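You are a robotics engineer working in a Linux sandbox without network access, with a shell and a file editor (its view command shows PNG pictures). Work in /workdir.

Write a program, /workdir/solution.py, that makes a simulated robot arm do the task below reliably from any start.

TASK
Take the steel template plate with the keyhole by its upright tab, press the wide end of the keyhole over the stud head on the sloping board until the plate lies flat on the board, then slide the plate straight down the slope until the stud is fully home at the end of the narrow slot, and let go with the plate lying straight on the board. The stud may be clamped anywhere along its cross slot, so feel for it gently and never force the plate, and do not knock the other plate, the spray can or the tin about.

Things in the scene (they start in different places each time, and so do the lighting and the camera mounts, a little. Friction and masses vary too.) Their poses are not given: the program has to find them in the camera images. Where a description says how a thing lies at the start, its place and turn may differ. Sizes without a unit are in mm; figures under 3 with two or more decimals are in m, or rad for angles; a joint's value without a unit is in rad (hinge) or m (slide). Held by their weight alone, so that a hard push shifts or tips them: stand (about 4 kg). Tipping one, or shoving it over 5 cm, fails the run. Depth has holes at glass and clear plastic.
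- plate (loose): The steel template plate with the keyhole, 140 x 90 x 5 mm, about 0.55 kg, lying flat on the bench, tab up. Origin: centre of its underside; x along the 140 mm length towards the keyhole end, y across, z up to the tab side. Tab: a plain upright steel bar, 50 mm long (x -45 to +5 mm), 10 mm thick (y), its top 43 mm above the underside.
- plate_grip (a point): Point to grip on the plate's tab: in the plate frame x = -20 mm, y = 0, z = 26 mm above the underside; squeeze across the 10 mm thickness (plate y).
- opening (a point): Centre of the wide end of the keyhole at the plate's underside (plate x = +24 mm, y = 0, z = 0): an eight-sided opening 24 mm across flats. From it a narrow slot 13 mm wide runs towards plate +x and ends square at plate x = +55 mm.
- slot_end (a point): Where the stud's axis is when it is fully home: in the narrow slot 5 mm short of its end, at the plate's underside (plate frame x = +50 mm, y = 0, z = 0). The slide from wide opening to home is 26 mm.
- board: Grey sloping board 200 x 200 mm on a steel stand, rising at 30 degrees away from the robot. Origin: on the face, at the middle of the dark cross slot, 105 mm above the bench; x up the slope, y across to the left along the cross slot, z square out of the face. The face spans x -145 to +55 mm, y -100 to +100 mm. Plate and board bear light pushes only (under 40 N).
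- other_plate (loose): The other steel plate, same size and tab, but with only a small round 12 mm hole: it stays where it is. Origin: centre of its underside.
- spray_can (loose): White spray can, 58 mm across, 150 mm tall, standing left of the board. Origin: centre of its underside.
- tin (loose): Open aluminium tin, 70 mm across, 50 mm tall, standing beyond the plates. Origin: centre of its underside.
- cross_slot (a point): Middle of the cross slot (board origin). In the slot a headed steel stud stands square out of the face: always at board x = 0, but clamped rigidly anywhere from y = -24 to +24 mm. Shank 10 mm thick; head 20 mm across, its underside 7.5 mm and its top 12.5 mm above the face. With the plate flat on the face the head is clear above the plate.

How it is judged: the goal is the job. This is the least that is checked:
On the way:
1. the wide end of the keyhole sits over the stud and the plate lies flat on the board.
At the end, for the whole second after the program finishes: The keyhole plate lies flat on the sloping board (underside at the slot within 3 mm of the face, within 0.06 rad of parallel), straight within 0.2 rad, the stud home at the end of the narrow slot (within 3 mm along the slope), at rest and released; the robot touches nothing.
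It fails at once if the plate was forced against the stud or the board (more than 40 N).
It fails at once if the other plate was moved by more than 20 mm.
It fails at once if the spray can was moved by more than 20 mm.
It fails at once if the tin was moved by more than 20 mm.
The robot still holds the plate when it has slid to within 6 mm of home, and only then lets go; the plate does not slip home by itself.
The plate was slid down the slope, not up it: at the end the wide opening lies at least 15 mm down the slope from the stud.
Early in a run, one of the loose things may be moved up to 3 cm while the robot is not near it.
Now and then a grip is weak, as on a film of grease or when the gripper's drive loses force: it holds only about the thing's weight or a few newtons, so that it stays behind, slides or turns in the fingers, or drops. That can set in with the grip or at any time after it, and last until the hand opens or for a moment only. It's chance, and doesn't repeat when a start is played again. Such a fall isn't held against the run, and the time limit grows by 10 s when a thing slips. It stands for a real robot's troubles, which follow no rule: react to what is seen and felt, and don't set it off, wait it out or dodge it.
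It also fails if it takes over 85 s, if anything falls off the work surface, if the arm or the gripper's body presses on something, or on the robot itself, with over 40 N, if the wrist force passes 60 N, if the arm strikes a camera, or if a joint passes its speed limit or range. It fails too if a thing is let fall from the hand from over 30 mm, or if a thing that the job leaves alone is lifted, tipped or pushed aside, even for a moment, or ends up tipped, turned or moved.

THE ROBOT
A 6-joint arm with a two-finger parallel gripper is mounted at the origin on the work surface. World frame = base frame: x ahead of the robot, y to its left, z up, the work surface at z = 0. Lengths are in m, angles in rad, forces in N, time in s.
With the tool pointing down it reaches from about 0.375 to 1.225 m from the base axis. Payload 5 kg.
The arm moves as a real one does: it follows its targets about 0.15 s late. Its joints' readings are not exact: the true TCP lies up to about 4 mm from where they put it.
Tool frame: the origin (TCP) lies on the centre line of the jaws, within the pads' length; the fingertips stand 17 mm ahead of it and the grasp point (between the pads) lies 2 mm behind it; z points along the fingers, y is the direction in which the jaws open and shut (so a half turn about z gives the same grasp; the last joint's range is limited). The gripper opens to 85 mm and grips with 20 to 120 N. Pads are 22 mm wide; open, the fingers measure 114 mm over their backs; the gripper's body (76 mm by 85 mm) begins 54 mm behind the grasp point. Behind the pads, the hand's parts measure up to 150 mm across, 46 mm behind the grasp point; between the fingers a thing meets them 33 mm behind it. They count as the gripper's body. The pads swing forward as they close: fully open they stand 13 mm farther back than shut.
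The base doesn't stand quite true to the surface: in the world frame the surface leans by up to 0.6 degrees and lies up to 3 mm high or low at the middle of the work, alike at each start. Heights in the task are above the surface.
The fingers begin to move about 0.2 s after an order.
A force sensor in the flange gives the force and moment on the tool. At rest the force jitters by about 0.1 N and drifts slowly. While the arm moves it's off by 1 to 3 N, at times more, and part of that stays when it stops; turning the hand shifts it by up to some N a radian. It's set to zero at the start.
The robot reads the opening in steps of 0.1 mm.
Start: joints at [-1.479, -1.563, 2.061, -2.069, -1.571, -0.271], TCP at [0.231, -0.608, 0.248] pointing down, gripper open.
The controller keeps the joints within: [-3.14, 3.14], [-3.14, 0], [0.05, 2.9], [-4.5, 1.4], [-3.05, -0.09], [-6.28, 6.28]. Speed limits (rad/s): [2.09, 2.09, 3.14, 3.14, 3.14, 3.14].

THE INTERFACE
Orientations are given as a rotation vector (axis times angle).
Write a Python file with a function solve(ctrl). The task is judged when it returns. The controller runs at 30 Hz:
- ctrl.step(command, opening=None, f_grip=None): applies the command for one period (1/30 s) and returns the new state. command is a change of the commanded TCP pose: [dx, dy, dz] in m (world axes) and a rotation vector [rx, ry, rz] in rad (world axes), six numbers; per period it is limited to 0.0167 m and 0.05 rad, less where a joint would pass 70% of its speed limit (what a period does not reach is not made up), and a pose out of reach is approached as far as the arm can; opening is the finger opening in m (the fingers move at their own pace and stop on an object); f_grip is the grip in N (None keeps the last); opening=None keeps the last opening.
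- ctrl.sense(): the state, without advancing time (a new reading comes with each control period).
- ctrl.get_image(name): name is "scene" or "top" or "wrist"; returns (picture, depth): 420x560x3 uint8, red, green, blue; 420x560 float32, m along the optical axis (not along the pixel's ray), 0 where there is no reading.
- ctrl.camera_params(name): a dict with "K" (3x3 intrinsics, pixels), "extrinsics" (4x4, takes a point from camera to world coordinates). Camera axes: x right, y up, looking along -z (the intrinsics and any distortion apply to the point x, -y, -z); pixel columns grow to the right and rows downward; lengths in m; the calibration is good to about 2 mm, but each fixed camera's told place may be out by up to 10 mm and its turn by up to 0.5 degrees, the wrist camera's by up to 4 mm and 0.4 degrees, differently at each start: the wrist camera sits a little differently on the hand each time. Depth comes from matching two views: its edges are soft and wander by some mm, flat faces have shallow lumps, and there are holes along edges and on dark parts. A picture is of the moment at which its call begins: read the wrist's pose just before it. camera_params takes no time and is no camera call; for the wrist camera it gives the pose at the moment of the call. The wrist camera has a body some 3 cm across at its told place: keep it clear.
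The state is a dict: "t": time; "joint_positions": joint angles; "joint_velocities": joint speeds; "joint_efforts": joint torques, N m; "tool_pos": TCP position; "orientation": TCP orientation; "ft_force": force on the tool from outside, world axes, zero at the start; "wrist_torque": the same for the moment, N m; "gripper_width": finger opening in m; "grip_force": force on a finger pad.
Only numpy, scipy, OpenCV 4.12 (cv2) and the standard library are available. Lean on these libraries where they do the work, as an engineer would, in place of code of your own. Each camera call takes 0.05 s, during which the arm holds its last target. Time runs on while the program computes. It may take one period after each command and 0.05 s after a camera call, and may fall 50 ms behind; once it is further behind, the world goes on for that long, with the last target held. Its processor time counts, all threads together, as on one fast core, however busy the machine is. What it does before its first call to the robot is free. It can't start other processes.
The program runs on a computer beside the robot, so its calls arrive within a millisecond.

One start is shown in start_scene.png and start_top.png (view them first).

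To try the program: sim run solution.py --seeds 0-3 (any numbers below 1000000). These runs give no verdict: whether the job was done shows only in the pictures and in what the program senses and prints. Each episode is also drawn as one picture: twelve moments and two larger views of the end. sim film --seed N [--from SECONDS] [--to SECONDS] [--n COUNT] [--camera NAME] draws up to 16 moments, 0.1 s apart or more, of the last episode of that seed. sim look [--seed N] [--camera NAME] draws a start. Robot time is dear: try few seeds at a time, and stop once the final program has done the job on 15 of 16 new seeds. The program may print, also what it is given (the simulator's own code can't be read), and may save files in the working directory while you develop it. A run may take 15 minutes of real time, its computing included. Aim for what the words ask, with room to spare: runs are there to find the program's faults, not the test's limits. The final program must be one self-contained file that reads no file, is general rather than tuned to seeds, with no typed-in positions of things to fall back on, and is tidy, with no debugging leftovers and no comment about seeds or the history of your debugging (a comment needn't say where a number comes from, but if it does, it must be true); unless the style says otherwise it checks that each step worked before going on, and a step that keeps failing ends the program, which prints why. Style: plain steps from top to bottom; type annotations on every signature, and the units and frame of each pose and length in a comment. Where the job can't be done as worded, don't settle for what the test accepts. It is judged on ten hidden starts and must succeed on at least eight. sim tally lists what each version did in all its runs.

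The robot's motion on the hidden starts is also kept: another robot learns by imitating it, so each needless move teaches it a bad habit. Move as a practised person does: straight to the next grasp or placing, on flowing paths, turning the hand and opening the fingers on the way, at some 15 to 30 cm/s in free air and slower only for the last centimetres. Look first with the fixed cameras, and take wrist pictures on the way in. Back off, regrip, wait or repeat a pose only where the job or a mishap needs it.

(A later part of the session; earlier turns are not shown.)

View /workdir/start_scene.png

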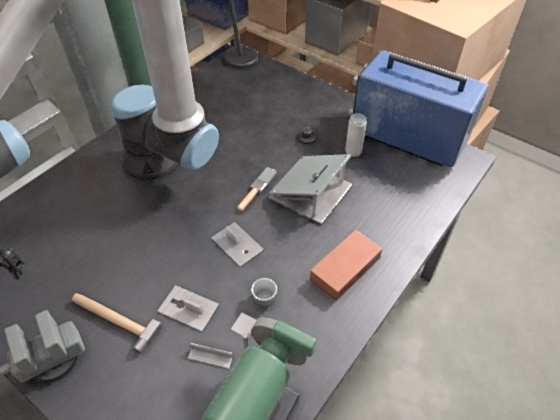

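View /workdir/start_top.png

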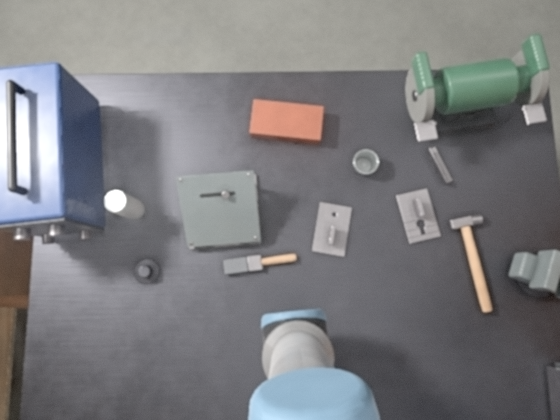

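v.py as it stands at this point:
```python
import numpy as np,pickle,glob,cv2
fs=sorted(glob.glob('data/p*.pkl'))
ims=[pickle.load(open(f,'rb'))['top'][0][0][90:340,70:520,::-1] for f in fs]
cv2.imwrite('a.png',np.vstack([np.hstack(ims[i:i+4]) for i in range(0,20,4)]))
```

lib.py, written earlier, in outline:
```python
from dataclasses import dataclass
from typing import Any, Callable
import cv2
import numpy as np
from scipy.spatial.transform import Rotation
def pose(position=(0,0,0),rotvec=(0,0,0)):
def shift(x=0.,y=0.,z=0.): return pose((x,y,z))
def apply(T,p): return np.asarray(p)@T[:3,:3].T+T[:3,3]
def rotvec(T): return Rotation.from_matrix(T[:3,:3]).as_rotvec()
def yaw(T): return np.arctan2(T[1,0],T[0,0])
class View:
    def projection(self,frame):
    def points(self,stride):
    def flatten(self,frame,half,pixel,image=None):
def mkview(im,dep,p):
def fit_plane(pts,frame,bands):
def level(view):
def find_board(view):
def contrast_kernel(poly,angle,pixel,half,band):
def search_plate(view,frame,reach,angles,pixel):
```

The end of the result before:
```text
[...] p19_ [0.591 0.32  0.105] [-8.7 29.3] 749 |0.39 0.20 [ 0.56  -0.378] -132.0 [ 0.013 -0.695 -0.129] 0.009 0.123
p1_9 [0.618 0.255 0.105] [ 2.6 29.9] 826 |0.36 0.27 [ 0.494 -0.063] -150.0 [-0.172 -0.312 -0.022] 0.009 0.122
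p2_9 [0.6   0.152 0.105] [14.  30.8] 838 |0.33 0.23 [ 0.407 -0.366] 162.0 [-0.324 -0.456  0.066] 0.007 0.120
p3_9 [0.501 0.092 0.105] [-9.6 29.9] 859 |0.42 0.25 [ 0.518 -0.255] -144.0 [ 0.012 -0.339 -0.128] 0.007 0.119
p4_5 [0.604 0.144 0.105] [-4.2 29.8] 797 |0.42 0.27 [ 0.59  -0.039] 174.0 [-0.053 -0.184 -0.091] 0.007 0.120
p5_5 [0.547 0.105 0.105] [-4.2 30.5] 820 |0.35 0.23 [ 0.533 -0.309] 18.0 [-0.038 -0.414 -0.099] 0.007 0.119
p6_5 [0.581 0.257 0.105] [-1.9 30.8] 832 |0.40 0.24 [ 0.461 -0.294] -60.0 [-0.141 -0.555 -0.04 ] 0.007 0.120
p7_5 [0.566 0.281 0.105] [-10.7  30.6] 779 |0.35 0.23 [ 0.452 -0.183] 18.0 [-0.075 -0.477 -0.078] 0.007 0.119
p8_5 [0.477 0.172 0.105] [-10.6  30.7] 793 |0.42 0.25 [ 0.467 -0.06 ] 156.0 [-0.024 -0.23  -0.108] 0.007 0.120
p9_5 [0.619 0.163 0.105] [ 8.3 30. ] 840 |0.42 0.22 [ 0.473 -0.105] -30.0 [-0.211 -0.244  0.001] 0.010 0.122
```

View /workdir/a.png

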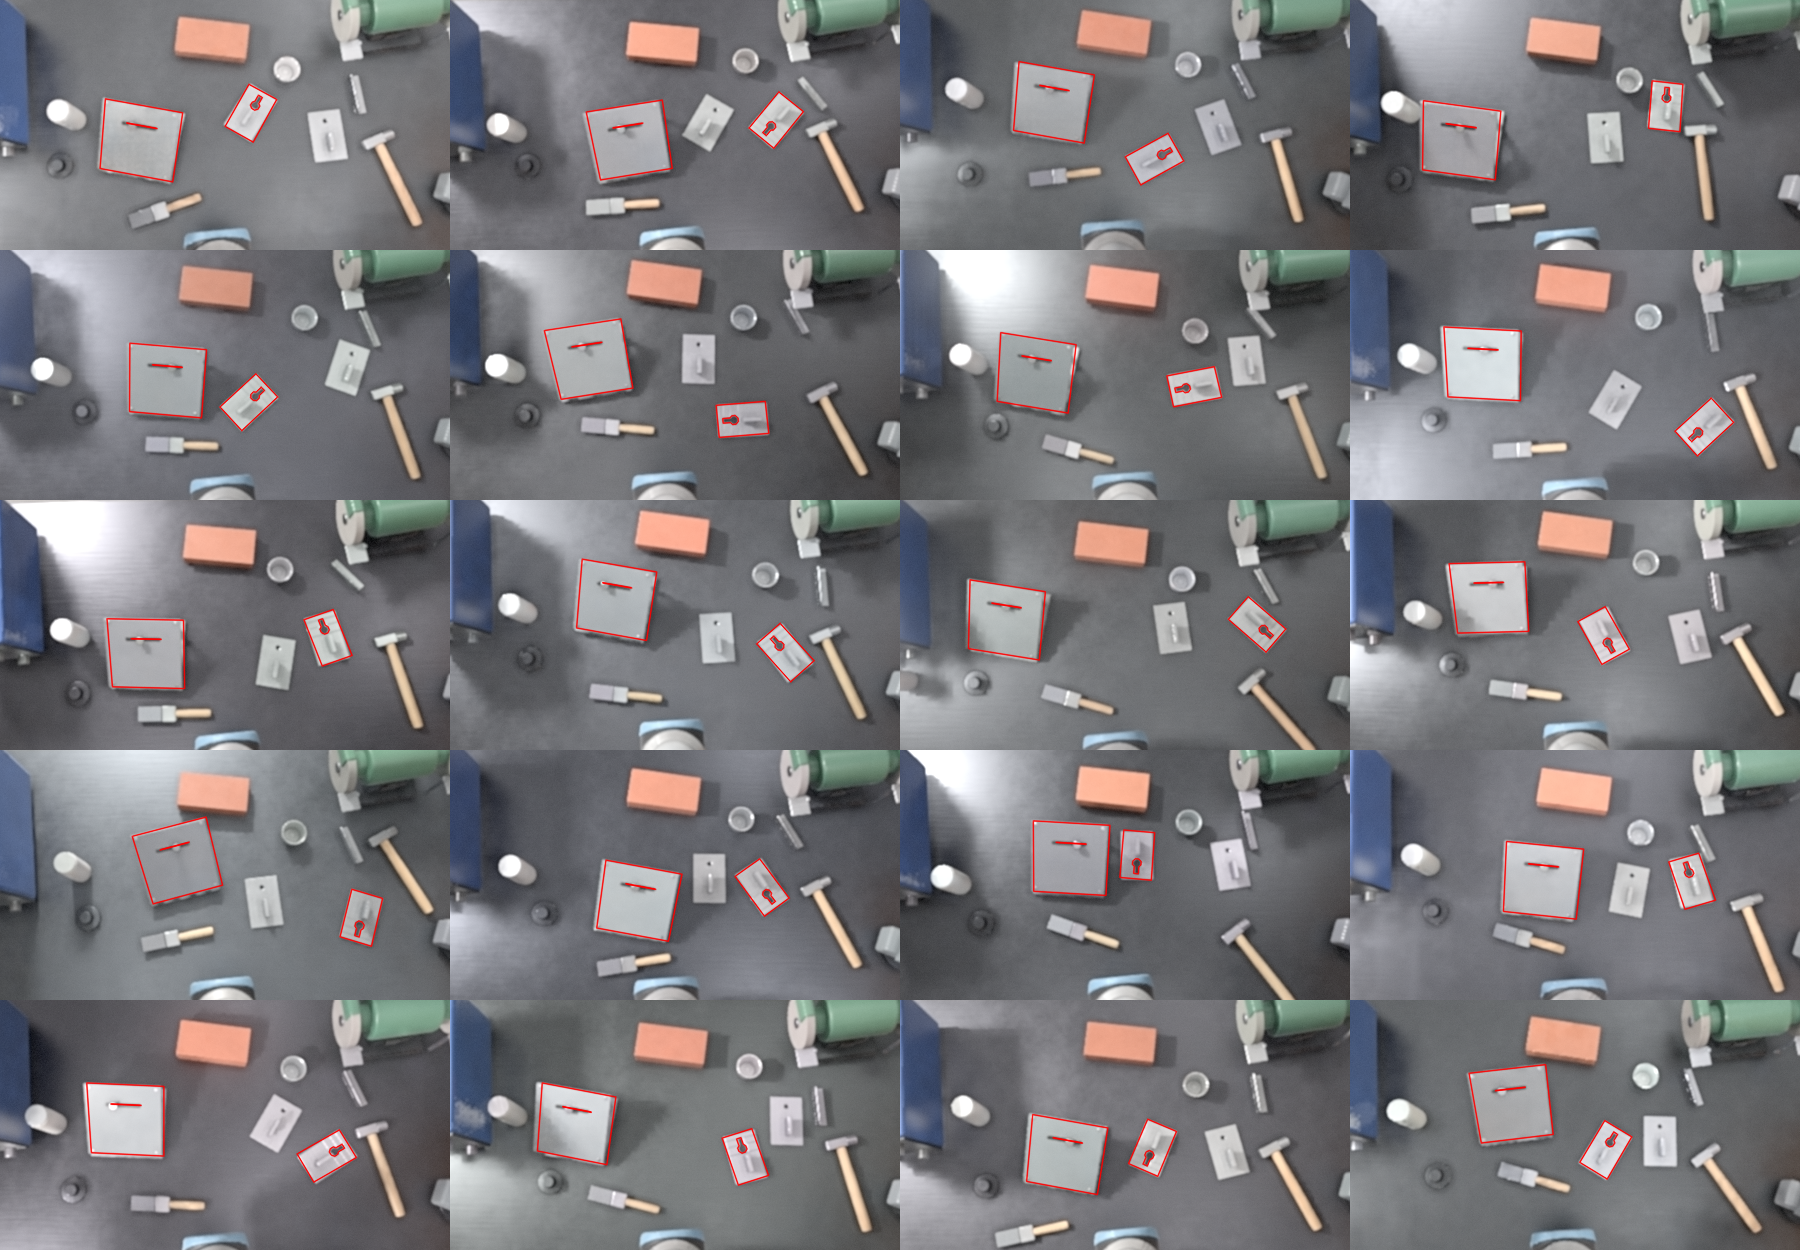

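```bash
cd /workdir; cat > ex_body.py <<'E'
from scipy.signal.windows import tukey
import pickle,time
FLIP=pose(rotvec=(np.pi,0,0))
def tovec(T,near):
    a=Rotation.from_matrix(T[:3,:3]).as_euler('ZYX');a[0]=near+(a[0]-near+np.pi)%(2*np.pi)-np.pi
    return np.r_[T[:3,3],a]
def topose(v): return pose(v[:3],Rotation.from_euler('ZYX',v[3:]).as_rotvec())
class Arm:
    def __init__(s,c):
        s.c=c;s.st=c.sense();s.now=tovec(s.hand(),0);s.plan=np.zeros((0,6));s.op=None;s.f=None;s.log=[];s.pics=[]
    def hand(s): return pose(s.st['tool_pos'],s.st['orientation'])@FLIP
    def goal(s): return s.now+s.plan.sum(0)
    def add(s,d,T,delay=0):
        n=int(T/DT)+1;k=int(delay/DT);w=tukey(n+2,min(1,1.0/T))[1:-1]
        s.plan=np.vstack([s.plan,np.zeros((max(0,k+n-len(s.plan)),6))]);s.plan[k:k+n]+=np.outer(w/w.sum(),d)
    def tick(s):
        new=s.now+(s.plan[0] if len(s.plan) else 0);s.plan=s.plan[1:]
        s.st=s.c.step(np.r_[new[:3]-s.now[:3],rotvec(topose(new)@inv(topose(s.now)))],s.op,s.f);s.now=new;s.log.append((s.now,s.st))
    def go(s,T,d,pics=0,tag=''):
        s.add(tovec(T,s.goal()[3])-s.goal(),d)
        i=0
        while len(s.plan):
            s.tick();i+=1
            if pics and i%pics==0:s.look(tag)
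    def wait(s,t):
        for _ in range(int(t/DT)):s.tick()
    def look(s,tag,n='wrist'):
        s.st=s.c.sense();p=s.c.camera_params(n);im,d=s.c.get_image(n);s.pics.append((tag,im,d,p,s.hand()));return mkview(im,d,p)
def solve(c):
    a=Arm(c);v=a.look('top','top');level(v);b,_,_=find_board(v)
    s,P,_=search_plate(v,shift(.65,0),(.35,.55),np.radians(np.arange(0,360,6)),.003)
    a.op=.04
    G=shift(-.02,0,.028)
    g=tovec(P@G@shift(z=.1),np.radians(-35));a.add(g-a.now,3.5);a.go(topose(g),.1);a.wait(.3)
    v=a.look('pre')
    pts=v.points(4).reshape(-1,3);pts=pts[np.isfinite(pts[:,0])];q=apply(inv(P),pts);pts=pts[(abs(q[:,0])<.05)&(abs(q[:,1])<.035)&(q[:,2]<.02)]
    F=fit_plane(pts,P,(.005,.002))@shift(z=-.005);print(F[:3,3],F[:3,2]);P0=P.copy();P[2,3]=F[2,3]
    s,P,_=search_plate(v,P,(.04,.04),np.radians(np.arange(-8,9,1)),.001);print(s,tovec(inv(P0)@P,0))
    a.go(P@G,1.2,8,'down');a.wait(.3);a.op=0;a.f=80;a.wait(1.2);a.look('grip')
    a.go(P@G@shift(z=.18),1.3,12,'lift')
    H=b@shift(-.024,0,0)@G
    g=tovec(H@shift(0,-.1,.09),0);a.add(g-a.goal(),3.5);a.go(topose(g),.1);a.wait(.3);a.look('side')
    a.go(H@shift(0,0,.04),1.2,6,'in');a.wait(.4);a.look('hover')
    a.go(H@shift(0,0,.03),.5);a.wait(.4);a.look('hover2')
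    pickle.dump((a.pics,a.log,b,P),open('/workdir/data/e_%d.pkl'%(b[0,3]*1000),'wb'));print(b[0,3])
E
cat lib.py ex_body.py > ex.py; sim run ex.py --seeds 0-2
cat > v.py <<'E'
import numpy as np,pickle,glob,cv2
for j,f in enumerate(sorted(glob.glob('data/e_*.pkl'))):
    pics=pickle.load(open(f,'rb'))[0];print([p[0] for p in pics])
    o=[]
    for i in (1,6,8,10,12,13,-2,-1):
        _,im,d,p,h=pics[i];z=cv2.applyColorMap((np.clip((d-.1)/.2,0,1)*255).astype(np.uint8),cv2.COLORMAP_TURBO)
        o.append(np.vstack([im[...,::-1],z]))
    cv2.imwrite('e%d.png'%j,np.vstack([np.hstack(o[:4]),np.hstack(o[4:])]))
E
python3 v.py
```

View /workdir/e0.png

```text
seed 0: ran (16.72 s, 0.17 s of it while the program computed)
  peaks (forces smoothed over 0.04 s; joint_speed as a share of its limit): {'wrist_N': 8.41, 'joint_speed': 0.22}
  printed:
    [ 0.57801298 -0.07792894  0.00295723] [-0.00259603 -0.01421103  0.99989565]
    0.6301894187927246 [-0.005       0.016       0.00295723 -0.03490659  0.          0.        ]
    0.5285674695681324
seed 1: ran (16.72 s, 0.17 s of it while the program computed)
  peaks (forces smoothed over 0.04 s; joint_speed as a share of its limit): {'wrist_N': 7.33, 'joint_speed': 0.35}
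  printed:
    [ 0.40701811 -0.36599614  0.00046376] [-3.62220070e-03 -7.71484121e-04  9.99993142e-01]
    0.5102877616882324 [-0.013       0.012       0.00046376  0.          0.          0.        ]
    0.6001989384822208
seed 2: ran (16.72 s, 0.17 s of it while the program computed)
  peaks (forces smoothed over 0.04 s; joint_speed as a share of its limit): {'wrist_N': 6.48, 'joint_speed': 0.28}
  printed:
    [ 5.18005920e-01 -2.54954890e-01  2.54001217e-04] [-0.00118392 -0.00902196  0.9999586 ]
    0.6567685008049011 [ 0.003      -0.006       0.000254   -0.03490659  0.          0.        ]
    0.5009834190275314
seed 0 drawn, picture: /workdir/pics/film_23_0.png
seed 1 drawn, picture: /workdir/pics/film_23_1.png
seed 2 drawn, picture: /workdir/pics/film_23_2.png
3 run
['top', 'pre', 'down', 'down', 'down', 'down', 'grip', 'lift', 'lift', 'lift', 'side', 'in', 'in', 'in', 'in', 'in', 'in', 'hover', 'hover2']
['top', 'pre', 'down', 'down', 'down', 'down', 'grip', 'lift', 'lift', 'lift', 'side', 'in', 'in', 'in', 'in', 'in', 'in', 'hover', 'hover2']
['top', 'pre', 'down', 'down', 'down', 'down', 'grip', 'lift', 'lift', 'lift', 'side', 'in', 'in', 'in', 'in', 'in', 'in', 'hover', 'hover2']
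```

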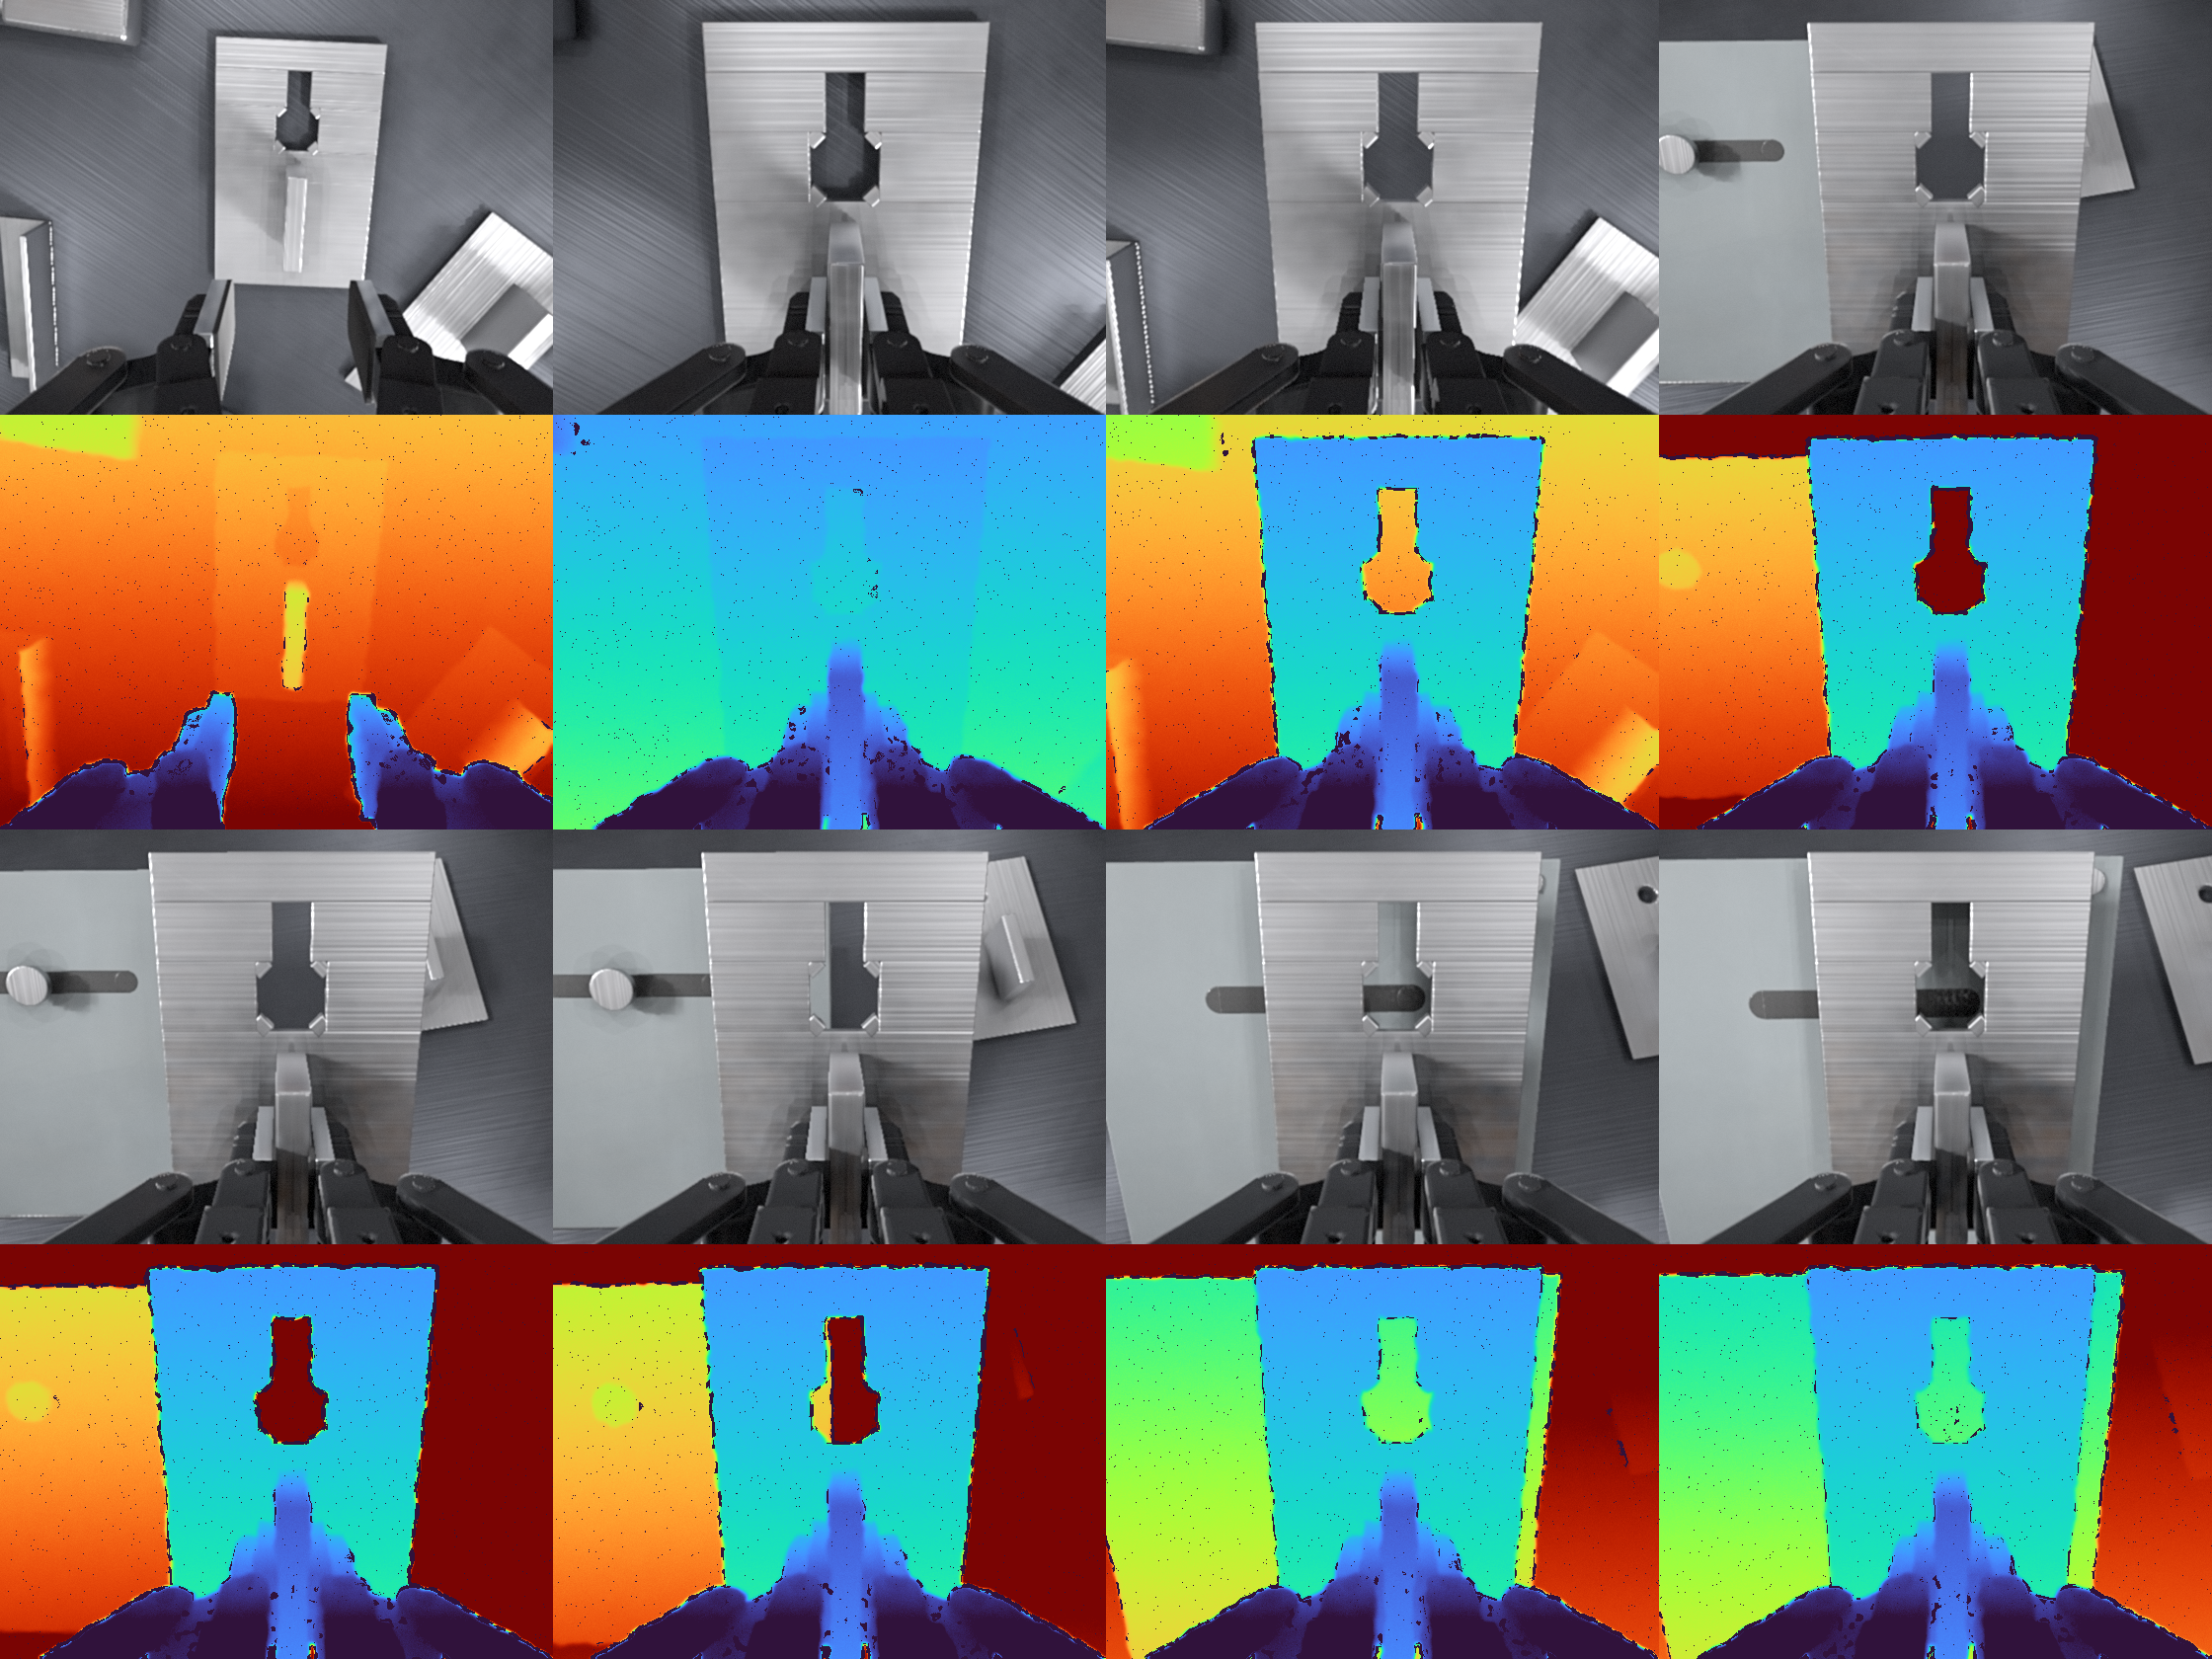

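```bash
cd /workdir; cat > t2.py <<'E'
from lib import *
import pickle,glob,time
try:
    import matplotlib; matplotlib.use('Agg'); import matplotlib.pyplot as plt; print('mpl')
except Exception as e: print(e)
np.set_printoptions(precision=2,suppress=True,linewidth=200)
fs=sorted(glob.glob('data/e_*.pkl'))
pics,log,b,P=pickle.load(open(fs[0],'rb'))
for n,s in log[100:-20:3]:
    print('%.2f'%s['t'],(s['tool_pos']-n[:3])*1000,s['ft_force'],s['wrist_torque'],'%.1f %.1f'%(s['gripper_width']*1000,s['grip_force']))
rows=[]
for f in fs:
    pics,log,b,P=pickle.load(open(f,'rb'));o=[];o2=[]
    for i in (10,12,13,14):
        _,im,d,p,h=pics[i];v=mkview(im,d,p);pts=v.points(1);q=apply(inv(b),pts)
        k=(abs(q[...,2])<.03)&(q[...,0]>-.12)&(q[...,0]<.04)&(abs(q[...,1])<.08)
        F=fit_plane(pts[k],b,(.01,.004,.002));print(F[:3,2]*57.3,apply(inv(b),F[:3,3])*1000)
        z=np.nan_to_num(apply(inv(F),pts)[...,2],nan=-1).astype(np.float32)
        fl=v.flatten(F@shift(z=.0125),(.05,.05),.00025,z);o.append(cv2.applyColorMap((np.clip((fl+.003)/.018,0,1)*255).astype(np.uint8),cv2.COLORMAP_TURBO))
        o2.append(v.flatten(F@shift(z=.0125),(.05,.05),.00025,im[...,::-1].copy()))
    rows.append(np.hstack([o[1],o2[1],o[2],o2[2]]))
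cv2.imwrite('a.png',np.vstack(rows))
E
python3 t2.py
```

View /workdir/a.png

View /workdir/pics/film_23_1.png

```text
No module named 'matplotlib'
3.54 [-8.08 -9.8   3.21] [-0.47 -0.43 -0.01] [ 0.07 -0.08  0.04] 40.0 0.0
3.64 [-4.23 -5.07  1.65] [-2.11 -1.6   0.75] [ 0.09 -0.08  0.05] 40.0 0.0
3.74 [-1.5  -1.74  0.55] [-2.11 -1.36  0.08] [ 0.06 -0.05  0.04] 40.0 0.0
3.84 [-0.42 -0.45  0.13] [-2.55 -0.65  0.88] [ 0.03 -0.03  0.04] 40.0 0.0
3.94 [-0.11 -0.11  0.04] [-1.52 -0.93  0.8 ] [ 0.01 -0.01  0.04] 40.0 0.0
4.14 [-0.   -0.02  0.06] [-1.95 -1.77  0.66] [0.02 0.01 0.04] 40.0 0.0
4.24 [ 0.07 -0.04  1.22] [-1.87 -1.65  0.7 ] [ 0.02 -0.    0.03] 40.0 0.0
4.34 [ 0.29 -0.16  4.64] [-0.68 -1.35  0.84] [0.02 0.01 0.03] 40.0 0.0
4.49 [ 0.44 -0.25  7.97] [-2.03 -0.04  0.35] [ 0.02 -0.01  0.03] 40.0 0.0
4.59 [ 0.94 -0.48 14.21] [-1.9  -1.24  0.75] [ 0.01 -0.04  0.02] 40.0 0.0
4.69 [ 1.18 -0.61 17.99] [-1.7  -1.97  1.93] [ 0.02 -0.01  0.03] 40.0 0.0
4.84 [ 0.88 -0.41 15.95] [-1.53 -0.23  0.79] [ 0.02 -0.01  0.04] 40.0 0.0
4.94 [ 1.21 -0.62 18.79] [-1.44 -2.13  0.6 ] [ 0.04 -0.01  0.04] 40.0 0.0
5.09 [ 0.81 -0.42 12.98] [-1.36 -2.16 -2.52] [ 0.01 -0.02  0.04] 40.0 0.0
5.19 [ 0.84 -0.41 14.35] [-1.74 -1.4  -0.03] [ 0.01 -0.01  0.05] 40.0 0.0
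5.29 [ 0.69 -0.34 11.6 ] [-2.2  -0.09 -0.87] [ 0.01 -0.02  0.03] 40.0 0.0
5.44 [ 0.12 -0.03  4.36] [-2.61 -0.5  -0.1 ] [ 0.02 -0.01  0.04] 40.0 0.0
5.54 [ 0.03 -0.01  1.96] [-3.   -1.34  0.12] [ 0.02 -0.01  0.04] 40.0 0.0
5.64 [-0.04  0.02  0.54] [-1.87 -0.81  0.44] [ 0.02 -0.01  0.04] 40.0 0.0
5.74 [-0.03  0.02  0.13] [-1.73 -1.36  0.63] [ 0.02 -0.02  0.04] 40.0 0.0
5.84 [-0.01  0.01  0.03] [-1.81 -1.49  0.92] [ 0.03 -0.    0.04] 40.0 0.0
5.94 [-0.01 -0.01  0.02] [-2.21 -1.14  0.92] [ 0.02 -0.01  0.03] 40.0 0.0
6.04 [ 0.   -0.02  0.02] [-1.54 -1.4   0.7 ] [ 0.02 -0.01  0.04] 40.0 0.0
6.14 [ 0.   -0.01  0.01] [-2.2  -1.5   0.76] [ 0.01 -0.02  0.04] 26.7 0.0
6.24 [ 0.06 -0.08  0.06] [-0.82 -2.67  1.61] [-0.13 -0.18  0.04] 11.8 0.0
6.34 [ 0.22 -0.2   0.23] [-1.09 -2.64  3.13] [ 0.07 -0.08  0.05] 8.8 80.2
6.44 [ 0.21 -0.19  0.22] [-1.09 -2.6   3.35] [ 0.03 -0.11  0.05] 8.8 80.2
6.54 [ 0.22 -0.21  0.23] [-0.79 -2.74  3.18] [ 0.04 -0.11  0.04] 8.8 80.2
6.64 [ 0.22 -0.19  0.22] [-0.92 -2.65  3.31] [ 0.03 -0.11  0.04] 8.8 80.2
6.74 [ 0.22 -0.2   0.23] [-1.09 -2.73  3.32] [ 0.03 -0.11  0.06] 8.8 80.2
6.84 [ 0.22 -0.2   0.23] [-1.07 -2.46  3.18] [ 0.04 -0.11  0.05] 8.8 80.2
6.94 [ 0.22 -0.2   0.23] [-0.98 -2.47  3.21] [ 0.04 -0.1   0.05] 8.8 80.2
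7.04 [ 0.23 -0.2   0.23] [-0.92 -3.2   2.94] [ 0.04 -0.11  0.06] 8.8 80.2
7.19 [ 0.21 -0.2  -0.73] [-0.31 -3.03  1.38] [-0.05 -0.22  0.05] 8.8 80.1
7.29 [-0.19  0.15 -5.3 ] [-2.57 -1.96 -5.65] [ 0.1  -0.07  0.05] 8.8 78.8
7.39 [ -0.42   0.35 -12.9 ] [-2.14 -0.86 -7.07] [ 0.05 -0.09  0.03] 8.8 78.8
7.49 [ -0.45   0.37 -21.31] [-1.86 -1.05 -6.37] [ 0.06 -0.1   0.03] 8.8 78.8
7.64 [ -0.2    0.18 -23.74] [-1.63 -1.56 -6.8 ] [ 0.05 -0.11  0.04] 8.8 78.8
7.74 [ -0.35   0.3  -29.7 ] [-1.7  -1.66 -6.95] [ 0.08 -0.1   0.03] 8.8 78.8
7.84 [ -0.15   0.13 -31.35] [-3.6  -3.32 -7.28] [ 0.05 -0.11  0.03] 8.8 78.8
7.94 [ -0.05   0.06 -31.75] [-2.87 -1.66 -5.47] [ 0.06 -0.11  0.04] 8.8 78.8
8.09 [  0.08  -0.05 -25.78] [-2.39 -1.17 -4.83] [ 0.05 -0.1   0.04] 8.8 78.9
8.19 [ -0.18   0.17 -27.4 ] [-0.87 -1.74 -5.95] [ 0.06 -0.09  0.04] 8.8 78.9
8.29 [ -0.04   0.05 -22.23] [-2.42 -0.26 -5.47] [ 0.05 -0.11  0.03] 8.8 78.9
8.39 [  0.03   0.   -14.12] [-1.08 -1.55 -5.2 ] [ 0.06 -0.08  0.04] 8.8 78.9
8.54 [-0.03  0.06 -4.31] [-1.87 -1.35 -5.63] [ 0.05 -0.09  0.06] 8.8 78.9
8.64 [-0.08  0.02 -1.64] [-1.52 -2.65 -5.14] [ 0.07 -0.09  0.05] 8.8 78.9
8.74 [ 0.56 -1.1  -0.6 ] [-1.43 -1.74 -6.26] [ 0.02 -0.11  0.03] 8.8 78.9
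8.84 [ 1.96 -3.73 -0.14] [-1.72 -1.87 -4.52] [ 0.   -0.13  0.01] 8.8 78.9
8.94 [ 3.76 -7.01  0.22] [-1.73 -1.66 -6.21] [-0.02 -0.15  0.04] 8.8 78.9
9.04 [ 5.36 -9.83  0.51] [-1.65 -2.17 -4.93] [ 0.03 -0.18  0.03] 8.8 78.9
9.14 [  6.15 -11.22   0.63] [-0.92 -3.7  -5.97] [ 0.12 -0.19  0.04] 8.8 79.0
9.24 [  6.4  -11.59   0.64] [-0.53 -1.13 -6.56] [ 0.18 -0.21  0.03] 8.8 79.0
9.34 [  6.43 -11.66   0.61] [-0.26 -0.7  -4.37] [ 0.26 -0.22  0.02] 8.8 78.9
9.44 [  6.48 -11.71   0.67] [ 0.19 -1.83 -4.93] [ 0.32 -0.24  0.03] 8.8 78.9
9.54 [  6.49 -11.71   0.67] [-0.56 -2.02 -6.29] [ 0.41 -0.24  0.04] 8.8 78.9
9.64 [  6.49 -11.71   0.68] [ 0.79 -3.24 -5.27] [ 0.49 -0.23  0.03] 8.8 78.9
9.74 [  6.49 -11.71   0.67] [ 0.44 -1.91 -6.27] [ 0.54 -0.22  0.03] 8.8 78.8
9.84 [  6.49 -11.72   0.68] [-0.49 -2.09 -5.36] [ 0.62 -0.19  0.03] 8.8 78.8
9.94 [  6.48 -11.71   0.68] [-0.51 -2.05 -5.96] [ 0.69 -0.16  0.02] 8.8 78.8
10.04 [  6.48 -11.72   0.67] [-0.47 -0.46 -4.52] [ 0.75 -0.12  0.03] 8.8 78.8
10.14 [  6.47 -11.71   0.66] [-0.45 -0.7  -5.87] [ 0.81 -0.06  0.02] 8.8 78.8
10.24 [  6.47 -11.72   0.66] [-0.99 -2.61 -5.26] [ 0.9  -0.01  0.04] 8.8 78.8
10.34 [  6.46 -11.72   0.65] [-0.39 -0.32 -4.68] [0.92 0.07 0.  ] 8.8 78.8
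10.44 [  6.45 -11.73   0.64] [ 0.58 -0.42 -5.15] [0.99 0.16 0.01] 8.8 78.8
10.54 [  6.44 -11.72   0.63] [ 0.45 -0.06 -5.72] [1.01 0.26 0.01] 8.8 78.8
10.64 [  6.43 -11.73   0.63] [ 0.8  -0.09 -5.98] [1.07 0.34 0.01] 8.8 78.8
10.74 [  6.42 -11.74   0.62] [ 0.87 -0.48 -5.25] [1.09 0.45 0.02] 8.8 78.8
10.84 [  6.39 -11.74   0.6 ] [-0.24 -1.24 -5.19] [1.1  0.57 0.02] 8.8 78.8
10.94 [  6.38 -11.75   0.59] [ 0.03 -0.42 -4.49] [1.09 0.68 0.02] 8.8 78.8
11.04 [  6.37 -11.76   0.59] [ 0.4   0.83 -5.08] [1.07 0.79 0.01] 8.8 78.8
11.14 [  6.33 -11.82   0.58] [-0.62  0.66 -6.11] [1.05 0.91 0.  ] 8.8 78.8
11.24 [  6.31 -11.78   0.57] [-0.3   0.22 -4.37] [1.02 1.04 0.  ] 8.8 78.8
11.34 [  6.28 -11.78   0.55] [-0.4   1.03 -5.78] [0.99 1.14 0.01] 8.8 78.8
11.44 [  6.25 -11.78   0.55] [ 0.07  0.21 -5.04] [0.92 1.27 0.  ] 8.8 78.8
11.54 [  6.21 -11.78   0.52] [-0.23 -0.16 -4.44] [ 0.83  1.38 -0.  ] 8.8 78.8
11.64 [  6.15 -11.77   0.49] [-0.43  0.58 -5.7 ] [0.75 1.5  0.01] 8.8 78.8
11.74 [  5.85 -11.31   0.45] [ 0.08  2.24 -3.82] [0.64 1.6  0.  ] 8.8 78.9
11.84 [ 4.79 -9.46  0.24] [ 0.21  0.67 -5.34] [0.59 1.72 0.02] 8.8 78.9
11.94 [ 3.18 -6.51  0.01] [ 0.33  0.77 -4.24] [0.49 1.8  0.04] 8.8 78.9
12.04 [ 1.41 -3.31 -0.38] [-0.51  1.54 -5.13] [0.42 1.87 0.02] 8.8 78.9
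12.14 [ 0.23 -1.08 -0.58] [-0.76  2.11 -5.51] [0.36 1.86 0.01] 8.8 78.9
12.24 [-0.2  -0.2  -0.66] [-0.1   1.25 -5.18] [0.33 1.85 0.01] 8.8 78.9
12.34 [-0.29  0.06 -0.62] [ 0.14  0.87 -4.88] [0.31 1.84 0.02] 8.8 78.9
12.49 [-0.35  0.13 -0.64] [ 0.1   0.59 -4.84] [0.32 1.85 0.  ] 8.8 78.9
12.59 [-0.85 -0.94 -0.14] [-0.38  0.36 -5.  ] [ 0.28  1.84 -0.01] 8.8 78.9
12.74 [-1.8  -3.26  0.96] [-0.04  1.76 -4.6 ] [0.33 1.84 0.01] 8.8 78.9
12.84 [-4.06 -8.49  3.38] [-1.05  1.19 -3.61] [ 0.18  1.86 -0.1 ] 8.8 78.9
12.99 [-4.61 -9.99  4.08] [ 0.18  2.14 -4.33] [0.44 1.79 0.08] 8.8 78.9
13.09 [ -7.05 -15.45   6.56] [-1.06  0.52 -4.12] [ 0.19  1.88 -0.09] 8.8 79.0
13.24 [ -5.7  -12.6    5.29] [ 0.59  2.72 -5.68] [0.53 1.78 0.14] 8.8 79.0
13.34 [ -7.5  -16.39   6.98] [-0.66  0.71 -5.53] [ 0.23  1.87 -0.06] 8.8 79.0
13.49 [ -5.6  -12.31   5.19] [ 0.43  3.31 -5.1 ] [0.54 1.78 0.14] 8.8 79.0
13.59 [ -6.32 -13.62   5.74] [-1.76  0.04 -5.45] [ 0.27  1.86 -0.02] 8.8 79.0
13.74 [-3.53 -7.22  2.81] [ 0.2   1.58 -6.33] [0.49 1.8  0.12] 8.8 79.0
13.84 [-2.68 -5.06  1.77] [ 0.02  0.57 -5.02] [0.37 1.85 0.04] 8.8 79.0
13.99 [-1.   -1.18 -0.  ] [-0.92  2.12 -5.38] [0.37 1.84 0.  ] 8.8 79.0
14.09 [-0.62 -0.27 -0.42] [-0.33  1.26 -4.89] [ 0.32  1.84 -0.01] 8.8 79.0
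14.19 [-0.5  -0.01 -0.51] [-0.37  1.61 -4.59] [ 0.31  1.84 -0.  ] 8.8 79.0
14.29 [-0.45  0.05 -0.51] [-0.33  1.3  -5.25] [ 0.31  1.85 -0.  ] 8.8 79.0
14.39 [-0.45  0.07 -0.49] [-0.19  1.41 -4.64] [ 0.3   1.84 -0.  ] 8.8 79.0
14.54 [-0.69  0.11 -0.08] [-0.7   1.68 -4.84] [0.31 1.84 0.  ] 8.8 79.0
14.64 [-1.58  0.27  1.5 ] [-0.12  2.18 -4.43] [0.31 1.85 0.01] 8.8 79.0
[-28.52   4.37  49.51] [-0.    0.    5.33]
[-28.51   4.38  49.51] [0.   0.   5.35]
[-28.52   4.36  49.51] [0.   0.   5.41]
[-28.5    4.37  49.52] [0.   0.   5.48]
[-28.33   4.89  49.56] [0.   0.   9.99]
[-28.36   4.91  49.55] [0.   0.   9.98]
[-28.35   4.87  49.56] [0.   0.   9.84]
[-28.34   4.87  49.57] [0.  0.  9.7]
[-28.06  -6.77  49.5 ] [-0.   -0.    3.34]
[-28.05  -6.79  49.5 ] [0.   0.   3.25]
[-28.03  -6.85  49.51] [-0.    0.    3.18]
[-28.03  -6.81  49.51] [-0.   -0.    3.17]
```

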